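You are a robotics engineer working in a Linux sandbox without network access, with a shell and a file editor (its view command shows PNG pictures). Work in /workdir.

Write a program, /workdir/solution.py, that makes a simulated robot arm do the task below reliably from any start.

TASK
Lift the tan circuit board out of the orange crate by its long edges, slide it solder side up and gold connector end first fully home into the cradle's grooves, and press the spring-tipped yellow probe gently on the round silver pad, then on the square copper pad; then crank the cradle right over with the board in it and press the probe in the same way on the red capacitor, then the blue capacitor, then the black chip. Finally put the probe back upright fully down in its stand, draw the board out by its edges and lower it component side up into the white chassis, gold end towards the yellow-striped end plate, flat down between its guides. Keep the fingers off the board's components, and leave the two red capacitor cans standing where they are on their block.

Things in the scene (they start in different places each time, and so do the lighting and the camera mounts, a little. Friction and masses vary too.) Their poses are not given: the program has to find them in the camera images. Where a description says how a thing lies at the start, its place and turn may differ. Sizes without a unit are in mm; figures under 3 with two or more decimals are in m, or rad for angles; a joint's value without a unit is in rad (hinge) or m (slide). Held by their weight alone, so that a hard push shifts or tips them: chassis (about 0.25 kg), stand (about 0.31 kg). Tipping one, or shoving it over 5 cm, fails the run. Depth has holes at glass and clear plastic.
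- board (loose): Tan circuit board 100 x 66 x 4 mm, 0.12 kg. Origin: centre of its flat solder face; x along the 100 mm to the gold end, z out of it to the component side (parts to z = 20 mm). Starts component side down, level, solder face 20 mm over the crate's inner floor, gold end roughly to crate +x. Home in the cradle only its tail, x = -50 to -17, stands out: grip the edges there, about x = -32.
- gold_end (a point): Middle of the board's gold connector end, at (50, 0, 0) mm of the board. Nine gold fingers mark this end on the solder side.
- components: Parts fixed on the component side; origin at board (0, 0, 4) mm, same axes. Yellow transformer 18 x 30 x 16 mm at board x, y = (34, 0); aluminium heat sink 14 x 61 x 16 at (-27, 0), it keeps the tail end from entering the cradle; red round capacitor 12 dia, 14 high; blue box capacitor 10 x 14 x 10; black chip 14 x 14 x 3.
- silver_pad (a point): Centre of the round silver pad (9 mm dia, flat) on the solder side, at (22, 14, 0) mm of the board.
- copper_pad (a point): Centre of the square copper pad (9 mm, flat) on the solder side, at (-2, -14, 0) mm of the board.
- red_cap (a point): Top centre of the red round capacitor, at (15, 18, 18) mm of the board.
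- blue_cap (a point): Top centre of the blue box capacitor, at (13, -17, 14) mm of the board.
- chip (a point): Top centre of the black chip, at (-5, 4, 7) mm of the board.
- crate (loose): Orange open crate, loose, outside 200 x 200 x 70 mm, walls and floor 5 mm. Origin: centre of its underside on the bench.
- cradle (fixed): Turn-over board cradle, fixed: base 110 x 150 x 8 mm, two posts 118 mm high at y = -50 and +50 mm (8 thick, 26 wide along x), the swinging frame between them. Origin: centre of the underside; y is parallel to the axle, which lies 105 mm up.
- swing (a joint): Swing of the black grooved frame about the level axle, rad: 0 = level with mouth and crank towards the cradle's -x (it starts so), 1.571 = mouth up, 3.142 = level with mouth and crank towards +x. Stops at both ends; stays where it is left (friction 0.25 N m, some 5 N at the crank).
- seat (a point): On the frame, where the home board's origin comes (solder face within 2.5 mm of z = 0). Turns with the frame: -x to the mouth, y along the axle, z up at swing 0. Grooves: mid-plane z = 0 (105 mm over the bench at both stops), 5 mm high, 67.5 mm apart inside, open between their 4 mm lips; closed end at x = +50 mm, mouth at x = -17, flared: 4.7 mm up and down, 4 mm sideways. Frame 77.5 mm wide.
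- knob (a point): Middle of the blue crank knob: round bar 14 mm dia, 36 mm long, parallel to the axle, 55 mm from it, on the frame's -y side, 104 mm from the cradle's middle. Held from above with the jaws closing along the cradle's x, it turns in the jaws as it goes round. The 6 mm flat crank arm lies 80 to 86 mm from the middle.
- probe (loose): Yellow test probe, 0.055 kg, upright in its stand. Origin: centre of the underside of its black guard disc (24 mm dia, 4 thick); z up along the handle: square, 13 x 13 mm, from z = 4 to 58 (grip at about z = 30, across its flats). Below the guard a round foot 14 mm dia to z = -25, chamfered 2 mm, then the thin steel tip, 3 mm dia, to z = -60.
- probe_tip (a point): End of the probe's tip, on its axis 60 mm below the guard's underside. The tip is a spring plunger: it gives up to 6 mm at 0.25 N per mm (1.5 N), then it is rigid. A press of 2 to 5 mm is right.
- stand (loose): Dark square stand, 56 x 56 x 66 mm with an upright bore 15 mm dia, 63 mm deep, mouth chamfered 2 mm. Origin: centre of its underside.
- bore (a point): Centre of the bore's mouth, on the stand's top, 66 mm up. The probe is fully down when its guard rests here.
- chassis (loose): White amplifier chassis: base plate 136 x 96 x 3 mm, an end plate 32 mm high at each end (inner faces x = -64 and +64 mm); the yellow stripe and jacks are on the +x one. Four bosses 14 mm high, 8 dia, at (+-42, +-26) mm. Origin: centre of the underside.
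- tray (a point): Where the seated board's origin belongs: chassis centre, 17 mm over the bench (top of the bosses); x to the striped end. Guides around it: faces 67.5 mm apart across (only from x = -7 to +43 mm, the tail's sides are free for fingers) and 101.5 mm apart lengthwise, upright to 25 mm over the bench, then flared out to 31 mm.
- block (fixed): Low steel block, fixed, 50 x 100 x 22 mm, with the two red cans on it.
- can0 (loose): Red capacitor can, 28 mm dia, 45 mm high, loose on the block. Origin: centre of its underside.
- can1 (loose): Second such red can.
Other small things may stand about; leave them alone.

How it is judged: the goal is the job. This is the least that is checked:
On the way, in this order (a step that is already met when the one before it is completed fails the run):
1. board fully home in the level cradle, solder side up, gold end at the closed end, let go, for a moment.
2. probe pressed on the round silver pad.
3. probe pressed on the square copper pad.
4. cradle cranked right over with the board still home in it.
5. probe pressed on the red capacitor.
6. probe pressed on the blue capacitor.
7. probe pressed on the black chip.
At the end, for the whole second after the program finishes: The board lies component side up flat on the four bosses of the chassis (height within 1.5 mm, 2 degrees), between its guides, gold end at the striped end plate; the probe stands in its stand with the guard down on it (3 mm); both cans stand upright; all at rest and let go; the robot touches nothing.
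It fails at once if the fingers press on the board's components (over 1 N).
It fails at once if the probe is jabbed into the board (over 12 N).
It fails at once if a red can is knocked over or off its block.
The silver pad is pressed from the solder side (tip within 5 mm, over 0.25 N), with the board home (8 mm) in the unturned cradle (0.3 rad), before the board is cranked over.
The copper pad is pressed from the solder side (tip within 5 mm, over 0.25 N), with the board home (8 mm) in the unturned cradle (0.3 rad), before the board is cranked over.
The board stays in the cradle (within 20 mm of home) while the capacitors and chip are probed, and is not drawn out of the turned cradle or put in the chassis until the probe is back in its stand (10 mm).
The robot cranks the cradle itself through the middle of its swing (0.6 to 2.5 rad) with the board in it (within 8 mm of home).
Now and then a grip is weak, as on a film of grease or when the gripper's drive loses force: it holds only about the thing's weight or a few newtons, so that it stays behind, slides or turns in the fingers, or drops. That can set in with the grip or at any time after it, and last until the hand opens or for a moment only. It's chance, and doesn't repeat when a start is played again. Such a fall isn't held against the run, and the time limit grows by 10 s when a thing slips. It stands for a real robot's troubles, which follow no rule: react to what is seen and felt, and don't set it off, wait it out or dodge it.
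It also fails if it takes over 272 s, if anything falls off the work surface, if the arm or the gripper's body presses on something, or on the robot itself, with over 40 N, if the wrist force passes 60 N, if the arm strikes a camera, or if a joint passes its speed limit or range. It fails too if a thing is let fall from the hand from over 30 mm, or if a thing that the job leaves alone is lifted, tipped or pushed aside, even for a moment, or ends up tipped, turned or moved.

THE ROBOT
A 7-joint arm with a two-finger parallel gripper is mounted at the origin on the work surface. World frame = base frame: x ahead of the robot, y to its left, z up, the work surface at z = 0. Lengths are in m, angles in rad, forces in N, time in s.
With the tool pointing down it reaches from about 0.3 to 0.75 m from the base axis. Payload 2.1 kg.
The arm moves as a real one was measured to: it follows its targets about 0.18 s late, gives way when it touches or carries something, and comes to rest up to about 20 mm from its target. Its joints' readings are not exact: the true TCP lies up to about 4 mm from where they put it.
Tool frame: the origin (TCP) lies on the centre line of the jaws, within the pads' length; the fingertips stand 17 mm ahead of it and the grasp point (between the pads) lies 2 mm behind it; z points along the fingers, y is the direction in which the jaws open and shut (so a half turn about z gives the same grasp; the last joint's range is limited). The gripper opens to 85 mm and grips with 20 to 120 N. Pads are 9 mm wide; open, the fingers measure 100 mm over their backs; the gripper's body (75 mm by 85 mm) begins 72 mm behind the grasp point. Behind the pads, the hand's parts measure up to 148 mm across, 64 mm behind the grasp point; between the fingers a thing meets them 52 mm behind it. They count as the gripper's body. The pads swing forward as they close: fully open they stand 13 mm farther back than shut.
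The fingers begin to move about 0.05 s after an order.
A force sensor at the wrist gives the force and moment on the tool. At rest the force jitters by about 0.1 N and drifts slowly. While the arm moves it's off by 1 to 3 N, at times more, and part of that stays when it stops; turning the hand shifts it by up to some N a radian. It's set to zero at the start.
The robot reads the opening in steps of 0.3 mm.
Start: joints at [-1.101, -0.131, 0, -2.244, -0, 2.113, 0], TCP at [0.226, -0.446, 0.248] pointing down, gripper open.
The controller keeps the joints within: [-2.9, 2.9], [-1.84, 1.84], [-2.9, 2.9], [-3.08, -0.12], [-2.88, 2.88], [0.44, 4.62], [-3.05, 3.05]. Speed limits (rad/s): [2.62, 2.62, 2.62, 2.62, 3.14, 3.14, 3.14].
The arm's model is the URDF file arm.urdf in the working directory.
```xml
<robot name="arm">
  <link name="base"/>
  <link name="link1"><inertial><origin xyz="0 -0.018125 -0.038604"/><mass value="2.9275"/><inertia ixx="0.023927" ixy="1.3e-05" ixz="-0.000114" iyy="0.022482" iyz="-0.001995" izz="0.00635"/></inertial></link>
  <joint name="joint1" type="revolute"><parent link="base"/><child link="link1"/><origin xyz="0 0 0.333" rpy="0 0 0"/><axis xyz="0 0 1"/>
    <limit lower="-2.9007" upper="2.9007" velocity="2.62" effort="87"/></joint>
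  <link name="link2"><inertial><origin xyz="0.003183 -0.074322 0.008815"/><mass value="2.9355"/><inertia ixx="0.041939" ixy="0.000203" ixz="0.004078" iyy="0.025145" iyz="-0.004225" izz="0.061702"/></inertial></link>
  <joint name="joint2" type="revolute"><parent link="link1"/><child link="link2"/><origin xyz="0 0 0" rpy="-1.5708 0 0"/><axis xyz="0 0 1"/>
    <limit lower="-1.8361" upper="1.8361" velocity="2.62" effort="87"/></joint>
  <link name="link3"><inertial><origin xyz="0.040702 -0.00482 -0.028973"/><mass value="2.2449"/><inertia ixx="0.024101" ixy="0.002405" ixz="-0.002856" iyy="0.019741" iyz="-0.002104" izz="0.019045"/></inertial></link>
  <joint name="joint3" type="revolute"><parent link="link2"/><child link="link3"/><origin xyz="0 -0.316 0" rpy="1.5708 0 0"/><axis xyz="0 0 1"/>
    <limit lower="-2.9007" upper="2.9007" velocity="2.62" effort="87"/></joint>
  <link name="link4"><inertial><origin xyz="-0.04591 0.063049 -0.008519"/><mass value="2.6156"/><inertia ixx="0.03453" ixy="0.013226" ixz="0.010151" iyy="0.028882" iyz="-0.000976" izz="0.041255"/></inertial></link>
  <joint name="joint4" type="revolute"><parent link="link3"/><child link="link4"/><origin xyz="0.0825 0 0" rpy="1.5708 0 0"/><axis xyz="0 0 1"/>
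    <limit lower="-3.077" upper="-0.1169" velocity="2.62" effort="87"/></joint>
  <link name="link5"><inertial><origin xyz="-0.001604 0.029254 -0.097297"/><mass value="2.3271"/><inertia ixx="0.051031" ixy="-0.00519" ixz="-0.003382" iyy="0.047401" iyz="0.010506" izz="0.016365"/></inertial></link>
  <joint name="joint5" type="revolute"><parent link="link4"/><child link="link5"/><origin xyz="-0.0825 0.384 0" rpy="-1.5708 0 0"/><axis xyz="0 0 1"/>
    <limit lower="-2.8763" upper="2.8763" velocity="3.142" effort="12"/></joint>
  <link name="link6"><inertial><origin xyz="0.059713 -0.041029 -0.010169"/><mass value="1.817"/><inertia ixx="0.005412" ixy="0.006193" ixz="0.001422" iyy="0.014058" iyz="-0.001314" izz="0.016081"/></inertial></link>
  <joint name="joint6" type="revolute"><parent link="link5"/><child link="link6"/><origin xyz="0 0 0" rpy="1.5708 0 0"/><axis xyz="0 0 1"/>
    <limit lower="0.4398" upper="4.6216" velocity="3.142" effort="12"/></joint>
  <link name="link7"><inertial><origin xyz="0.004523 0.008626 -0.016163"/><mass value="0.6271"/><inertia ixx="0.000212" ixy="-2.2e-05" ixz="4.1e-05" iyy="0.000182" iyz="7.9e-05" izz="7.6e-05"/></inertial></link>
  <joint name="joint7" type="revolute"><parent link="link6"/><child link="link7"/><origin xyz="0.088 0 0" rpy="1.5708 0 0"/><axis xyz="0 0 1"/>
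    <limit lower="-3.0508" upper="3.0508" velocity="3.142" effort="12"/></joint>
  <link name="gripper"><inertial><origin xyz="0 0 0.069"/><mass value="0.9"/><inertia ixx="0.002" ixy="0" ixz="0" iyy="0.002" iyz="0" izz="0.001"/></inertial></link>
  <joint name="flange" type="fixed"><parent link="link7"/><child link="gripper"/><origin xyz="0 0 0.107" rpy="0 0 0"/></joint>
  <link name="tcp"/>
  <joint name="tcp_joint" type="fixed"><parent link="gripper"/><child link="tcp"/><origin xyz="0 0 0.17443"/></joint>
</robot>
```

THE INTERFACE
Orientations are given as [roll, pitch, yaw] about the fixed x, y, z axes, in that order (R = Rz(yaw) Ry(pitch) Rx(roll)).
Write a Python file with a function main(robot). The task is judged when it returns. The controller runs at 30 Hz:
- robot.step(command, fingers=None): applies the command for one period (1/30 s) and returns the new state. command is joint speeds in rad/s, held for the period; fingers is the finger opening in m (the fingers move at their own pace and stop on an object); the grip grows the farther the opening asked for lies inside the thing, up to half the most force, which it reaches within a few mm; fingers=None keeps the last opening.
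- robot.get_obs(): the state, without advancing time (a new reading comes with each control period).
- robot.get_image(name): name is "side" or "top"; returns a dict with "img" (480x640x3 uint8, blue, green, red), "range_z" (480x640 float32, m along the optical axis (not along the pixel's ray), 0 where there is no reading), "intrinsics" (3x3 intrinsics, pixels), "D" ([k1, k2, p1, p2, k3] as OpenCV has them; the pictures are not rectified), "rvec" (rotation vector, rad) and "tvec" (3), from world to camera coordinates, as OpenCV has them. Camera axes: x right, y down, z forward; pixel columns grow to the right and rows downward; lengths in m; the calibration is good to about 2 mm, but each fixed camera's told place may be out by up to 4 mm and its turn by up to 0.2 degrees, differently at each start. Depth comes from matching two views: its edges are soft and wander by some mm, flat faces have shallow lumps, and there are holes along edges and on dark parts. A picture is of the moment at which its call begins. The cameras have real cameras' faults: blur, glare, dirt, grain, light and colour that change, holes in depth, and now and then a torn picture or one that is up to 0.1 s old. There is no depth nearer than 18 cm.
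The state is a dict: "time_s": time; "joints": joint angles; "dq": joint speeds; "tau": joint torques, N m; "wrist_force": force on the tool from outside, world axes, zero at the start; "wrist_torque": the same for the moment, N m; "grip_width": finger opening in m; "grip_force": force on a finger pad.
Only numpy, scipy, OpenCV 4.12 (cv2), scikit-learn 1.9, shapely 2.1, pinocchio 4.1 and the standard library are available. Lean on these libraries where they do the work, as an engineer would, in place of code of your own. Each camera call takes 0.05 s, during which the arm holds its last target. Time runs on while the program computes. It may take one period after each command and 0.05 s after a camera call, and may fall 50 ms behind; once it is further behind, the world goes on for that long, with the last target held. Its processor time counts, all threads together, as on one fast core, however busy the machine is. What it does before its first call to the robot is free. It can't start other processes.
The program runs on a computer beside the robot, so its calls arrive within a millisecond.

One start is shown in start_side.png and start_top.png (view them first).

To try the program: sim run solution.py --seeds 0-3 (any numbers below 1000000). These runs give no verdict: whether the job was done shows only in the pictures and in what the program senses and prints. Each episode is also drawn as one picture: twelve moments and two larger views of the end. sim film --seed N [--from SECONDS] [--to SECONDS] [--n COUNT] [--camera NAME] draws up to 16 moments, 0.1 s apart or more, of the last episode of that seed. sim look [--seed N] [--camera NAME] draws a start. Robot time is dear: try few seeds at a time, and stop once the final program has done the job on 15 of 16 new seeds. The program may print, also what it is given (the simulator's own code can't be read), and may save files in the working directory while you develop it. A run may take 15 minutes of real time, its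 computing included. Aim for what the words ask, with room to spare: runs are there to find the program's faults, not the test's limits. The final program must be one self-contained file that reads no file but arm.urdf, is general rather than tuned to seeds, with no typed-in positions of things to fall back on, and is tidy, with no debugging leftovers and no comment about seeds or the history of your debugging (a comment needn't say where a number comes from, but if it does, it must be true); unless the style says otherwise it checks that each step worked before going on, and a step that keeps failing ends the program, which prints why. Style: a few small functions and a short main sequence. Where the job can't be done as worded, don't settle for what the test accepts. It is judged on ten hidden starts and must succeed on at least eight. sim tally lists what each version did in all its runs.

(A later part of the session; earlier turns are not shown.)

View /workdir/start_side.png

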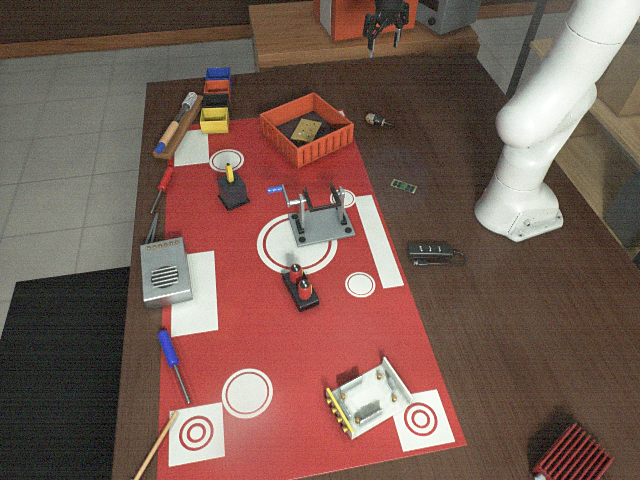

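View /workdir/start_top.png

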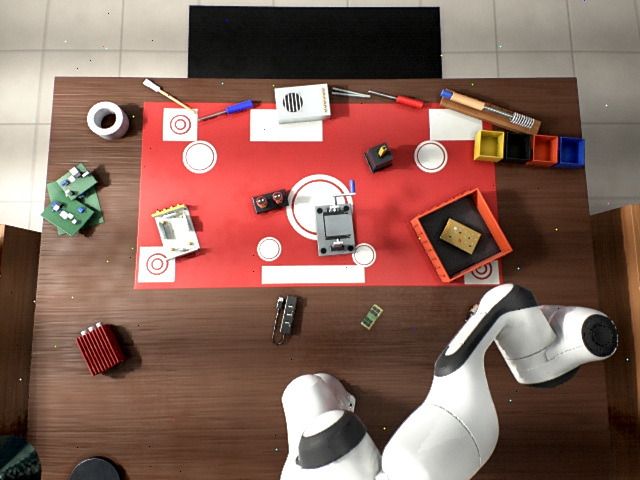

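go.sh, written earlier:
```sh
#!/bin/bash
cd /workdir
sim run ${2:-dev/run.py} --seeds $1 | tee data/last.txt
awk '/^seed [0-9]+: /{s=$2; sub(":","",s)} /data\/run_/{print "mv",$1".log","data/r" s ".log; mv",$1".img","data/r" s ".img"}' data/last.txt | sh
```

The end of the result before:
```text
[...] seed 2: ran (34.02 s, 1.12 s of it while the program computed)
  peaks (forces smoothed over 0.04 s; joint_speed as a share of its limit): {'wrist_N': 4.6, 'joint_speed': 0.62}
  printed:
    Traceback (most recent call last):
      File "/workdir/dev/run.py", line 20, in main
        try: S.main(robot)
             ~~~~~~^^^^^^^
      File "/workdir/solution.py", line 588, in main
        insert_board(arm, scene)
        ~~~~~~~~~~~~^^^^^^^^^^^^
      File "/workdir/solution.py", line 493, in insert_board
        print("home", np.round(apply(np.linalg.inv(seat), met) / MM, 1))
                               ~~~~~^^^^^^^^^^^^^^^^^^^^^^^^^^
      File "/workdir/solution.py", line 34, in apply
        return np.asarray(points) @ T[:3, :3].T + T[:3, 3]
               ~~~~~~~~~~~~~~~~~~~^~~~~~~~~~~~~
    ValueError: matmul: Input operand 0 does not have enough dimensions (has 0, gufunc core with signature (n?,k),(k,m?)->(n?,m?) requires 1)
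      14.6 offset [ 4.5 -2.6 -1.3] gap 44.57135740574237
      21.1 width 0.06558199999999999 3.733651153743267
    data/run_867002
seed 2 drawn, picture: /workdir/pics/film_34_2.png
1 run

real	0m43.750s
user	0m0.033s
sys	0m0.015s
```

```bash
cd /workdir; cat > dev/pl.py <<'E'
import sys,pickle; sys.path.insert(0,'dev'); from plot import *
L,sc=pickle.load(open(f'data/r{sys.argv[1]}.log','rb'))
err=L[:,1:4]-np.roll(L[:,4:7],2,0)
a,b=(float(sys.argv[2]),float(sys.argv[3])) if len(sys.argv)>2 else (0,999)
m=(L[:,0]>a)&(L[:,0]<b); L=L[m]; err=err[m]
plot(L[:,0],[('z',L[:,3]*1e3),('err',np.clip(err*1e3,-6,6)),('qerr',np.clip(L[:,17:24]*1e3,-15,15)),('F',L[:,9:12]),('M',L[:,12:15]),('width, force',np.c_[L[:,15]*1e3,L[:,16],L[:,38]*1e3])],H=220)
E
cat > dev/lk.py <<'E'
import sys,pickle,cv2,numpy as np
Ls=pickle.load(open(f'data/r{sys.argv[1]}.img','rb'))
if len(sys.argv)>2: Ls=[l for l in Ls if float(sys.argv[2])<l['t']<float(sys.argv[3])]
o=[]
for l in Ls[:20]:
    p=l['K']@(l['T']@(l['hand'][:,3]-[0,0,.04,0]))[:3]; c=p[:2]/p[2]
    im=cv2.resize(cv2.getRectSubPix(l['img'],(96,96),tuple(c)),None,fx=4,fy=4,interpolation=cv2.INTER_CUBIC); cv2.putText(im,'%.1f %s'%(l['t'],l['by']),(4,16),0,.55,(0,255,0),2); o.append(im)
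while len(o)%5: o.append(o[0]*0)
cv2.imwrite('pics/t.png',np.vstack([np.hstack(o[i:i+5]) for i in range(0,len(o),5)]))
E
python3 dev/pl.py 2; python3 dev/lk.py 2
```

View /workdir/pics/p.png

View /workdir/pics/t.png

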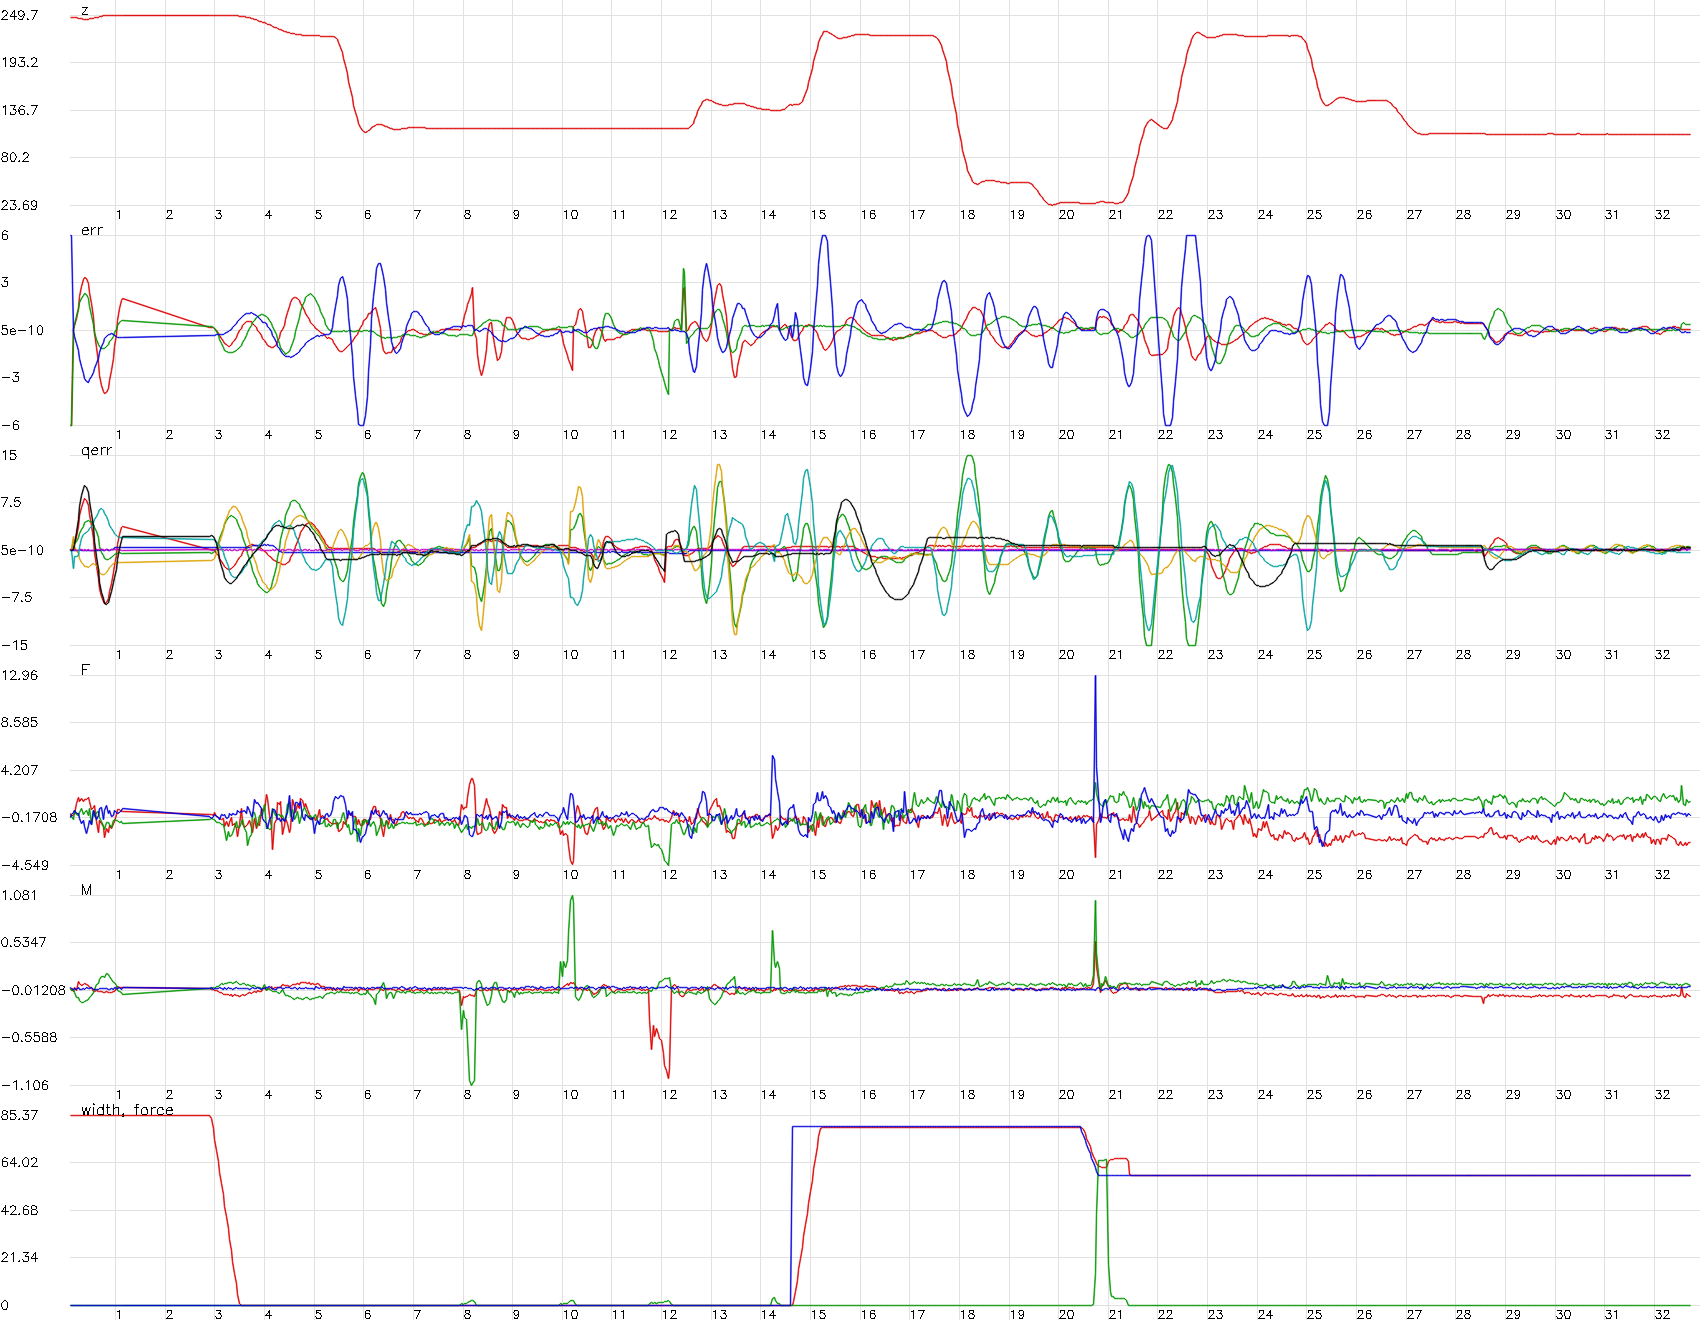

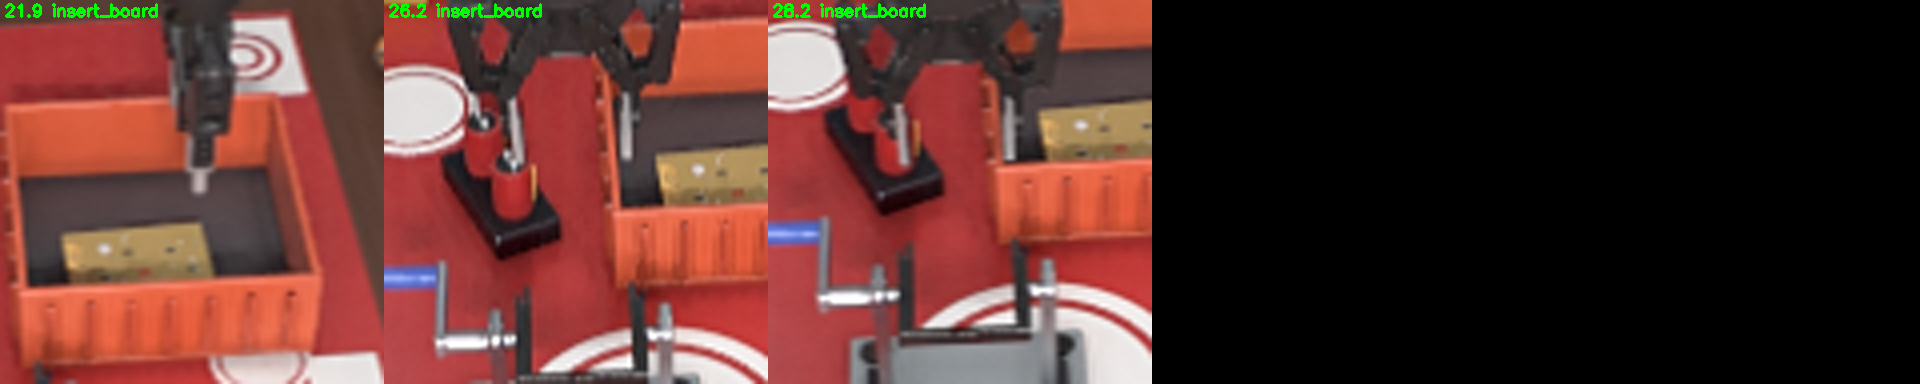

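```bash
cd /workdir; python3 - <<'E'
s=open('solution.py').read()
s=s.replace('''        torque = (self.trim + damping @ speed + 0.3 * stiffness @ error
                  + FRICTION * np.clip((speed + error / 0.15) / 0.006, -1, 1)
                  + pin.crba(self.model, self.data, q) @ np.clip((speed - self.speed) / DT, -3, 3))
''','''        acceleration = np.clip((speed - self.speed) / DT, -3, 3)
        inertia = pin.crba(self.model, self.data, q) + ROTOR * np.eye(7)
        torque = (self.trim + inertia @ acceleration + damping @ (speed + LEAD * DT * acceleration)
                  + 0.3 * stiffness @ error + FRICTION * np.clip((speed + error / 0.15) / 0.006, -1, 1))
''')
s=s.replace("TRAVEL_Z = 0.225","ROTOR, LEAD = 0.1, 0.5\nTRAVEL_Z = 0.225").replace("2.4 * np.sqrt(distance)","3 * np.sqrt(distance)")
s=s.replace('''    print("width", arm.fingers(0.058), arm.obs["grip_force"])
''','''    print("width", arm.fingers(0.058, 0.03), arm.obs["grip_force"])
    if arm.obs["grip_force"] < 20:
        arm.fingers(0.08)
        arm.fingers(0.058, 0.03)
''')
open('solution.py','w').write(s)
E
cat > dev/tune.py <<'E'
import sys; sys.path.insert(0,'.'); sys.path.insert(0,'dev')
import solution as S, numpy as np; from fake import Fake
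print(S.pin.crba(*(lambda m:(m,m.createData(),np.ones(7)))(S.pin.buildModelFromUrdf('arm.urdf')))[3,:4])
for r,l in ((0,0),(.1,.5),(.1,1),(.2,.5)):
    S.ROTOR,S.LEAD=r,l; a=S.Arm(Fake()); E=[]; t=a.tick
    def tick(g,soft=False): t(g,soft); E.append(a.position()-a.pose(a.wanted[0])[:3,3])
    a.tick=tick
    for p,y in (([.55,0,.225],0),([.55,0,.12],0),([.55,0,.11],0),([.55,0,.225],0),([.45,-.3,.225],1),([.45,-.3,.05],1)): a.go(p,y); a.settle()
    print(r,l,np.abs(E).max(0)*1e3,np.std(E,0)*1e3,len(E)/30)
E
OMP_NUM_THREADS=1 python3 dev/tune.py; dev/go.sh 2; python3 dev/pl.py 2; python3 dev/lk.py 2
```

View /workdir/pics/p.png

View /workdir/pics/t.png

```text
[-0.60651832 -0.60744498  0.06618889  0.89903867]
0 0 [2.08074503 3.88605709 3.79621497] [0.74837207 0.95646446 1.29521697] 10.2
0.1 0.5 [1.24119644 1.50855788 2.74524741] [0.43644734 0.52705503 1.07038462] 9.8
0.1 1 [1.63857466 1.89733017 3.86154832] [0.54760997 0.6411377  1.30976391] 10.933333333333334
0.2 0.5 [1.29779393 2.43923812 3.32446467] [0.50218057 0.64918676 1.18599637] 10.766666666666667
seed 2: ran (35.3 s, 1.23 s of it while the program computed)
  peaks (forces smoothed over 0.04 s; joint_speed as a share of its limit): {'wrist_N': 5.9, 'joint_speed': 0.6}
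  printed:
    Traceback (most recent call last):
      File "/workdir/dev/run.py", line 20, in main
        try: S.main(robot)
             ~~~~~~^^^^^^^
      File "/workdir/solution.py", line 593, in main
        insert_board(arm, scene)
        ~~~~~~~~~~~~^^^^^^^^^^^^
      File "/workdir/solution.py", line 498, in insert_board
        print("home", np.round(apply(np.linalg.inv(seat), met) / MM, 1))
                               ~~~~~^^^^^^^^^^^^^^^^^^^^^^^^^^
      File "/workdir/solution.py", line 34, in apply
        return np.asarray(points) @ T[:3, :3].T + T[:3, 3]
               ~~~~~~~~~~~~~~~~~~~^~~~~~~~~~~~~
    ValueError: matmul: Input operand 0 does not have enough dimensions (has 0, gufunc core with signature (n?,k),(k,m?)->(n?,m?) requires 1)
      15.7 offset [ 4.7 -2.6 -1.3] gap 44.670471642663216
      22.7 width 0.062058999999999996 63.663007251452655
    data/run_867002
seed 2 drawn, picture: /workdir/pics/film_35_2.png
1 run
```

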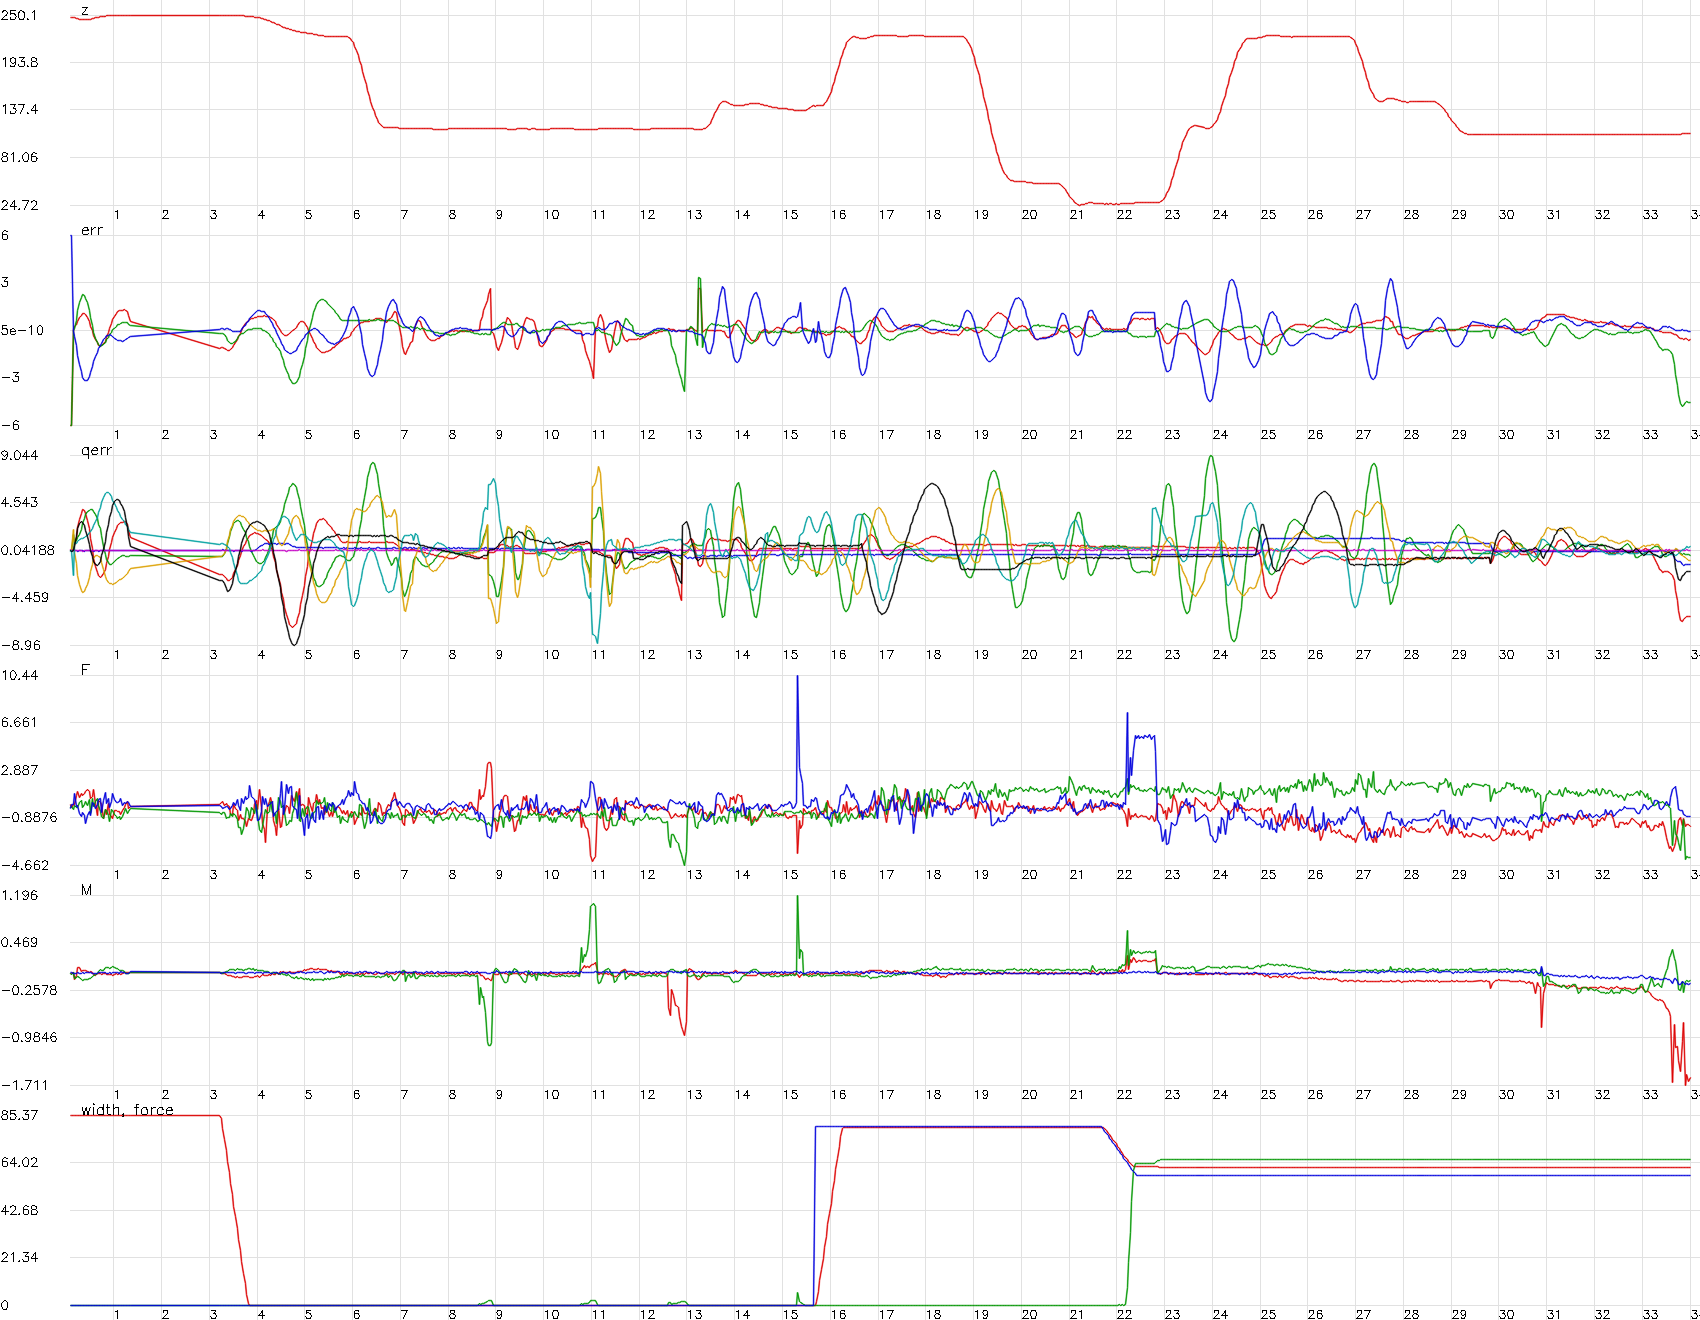

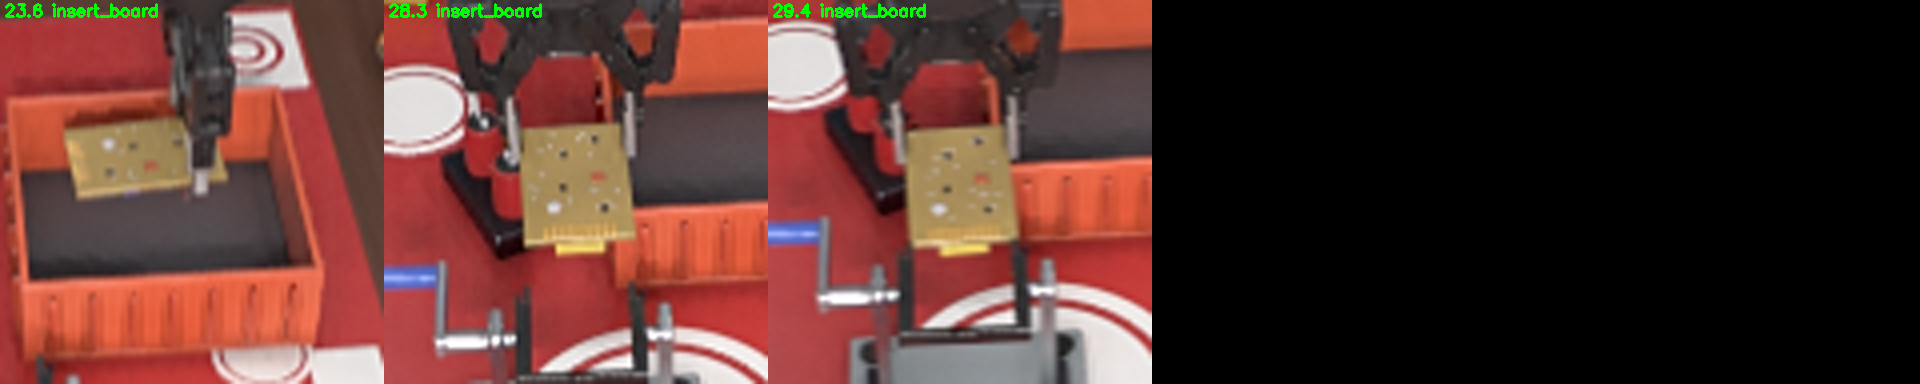

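```bash
cd /workdir; sed -i 's/arm.feel(inward, 0.08,/arm.feel(inward, 0.095,/; s/arm.feel(-UP, 0.038, 0.015, 2.5)/arm.feel(-UP, 0.045, 0.012, 2.5)/; s/arm.feel(-UP, 0.025, 0.015, 9)/arm.feel(-UP, 0.04, 0.012, 9)/; s/arm.feel(-UP, 0.028, 0.01, 4/arm.feel(-UP, 0.036, 0.01, 4/' solution.py;  dev/go.sh 2; python3 dev/pl.py 2 28 999; python3 dev/lk.py 2 30 999
```

View /workdir/pics/p.png

View /workdir/pics/t.png

```text
seed 2: ran (132.83 s, 1.23 s of it while the program computed)
  peaks (forces smoothed over 0.04 s; joint_speed as a share of its limit): {'wrist_N': 19.58, 'joint_speed': 0.6}
  printed:
      15.7 offset [ 4.7 -2.6 -1.3] gap 44.670471642663216
      22.7 width 0.062058999999999996 63.663007251452655
      34.0 home [-29.4   0.9  -2.5]
      42.1 width 0.012195 56.2031674517857
      47.1 press 47.1167
      53.5 press 53.45
      63.2 stand [0.2 0.3 0.4]
      69.0 knob 68.1333 0.012736999999999998 16.004824766423553
      75.1 True
      79.2 knob top 112.41691469535354
      85.7 width 0.012195 56.501619806863346
      90.7 press 90.6667
      96.6 press 96.5667
     102.5 press 102.5333
     112.2 stand [0.2 0.2 0.4]
     119.8 width 0.063956 30.798473535105586
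     123.2 draw None
     129.4 tray [-32.8   0.2  20.9]
    data/run_867002
seed 2 drawn, picture: /workdir/pics/film_36_2.png
1 run
```

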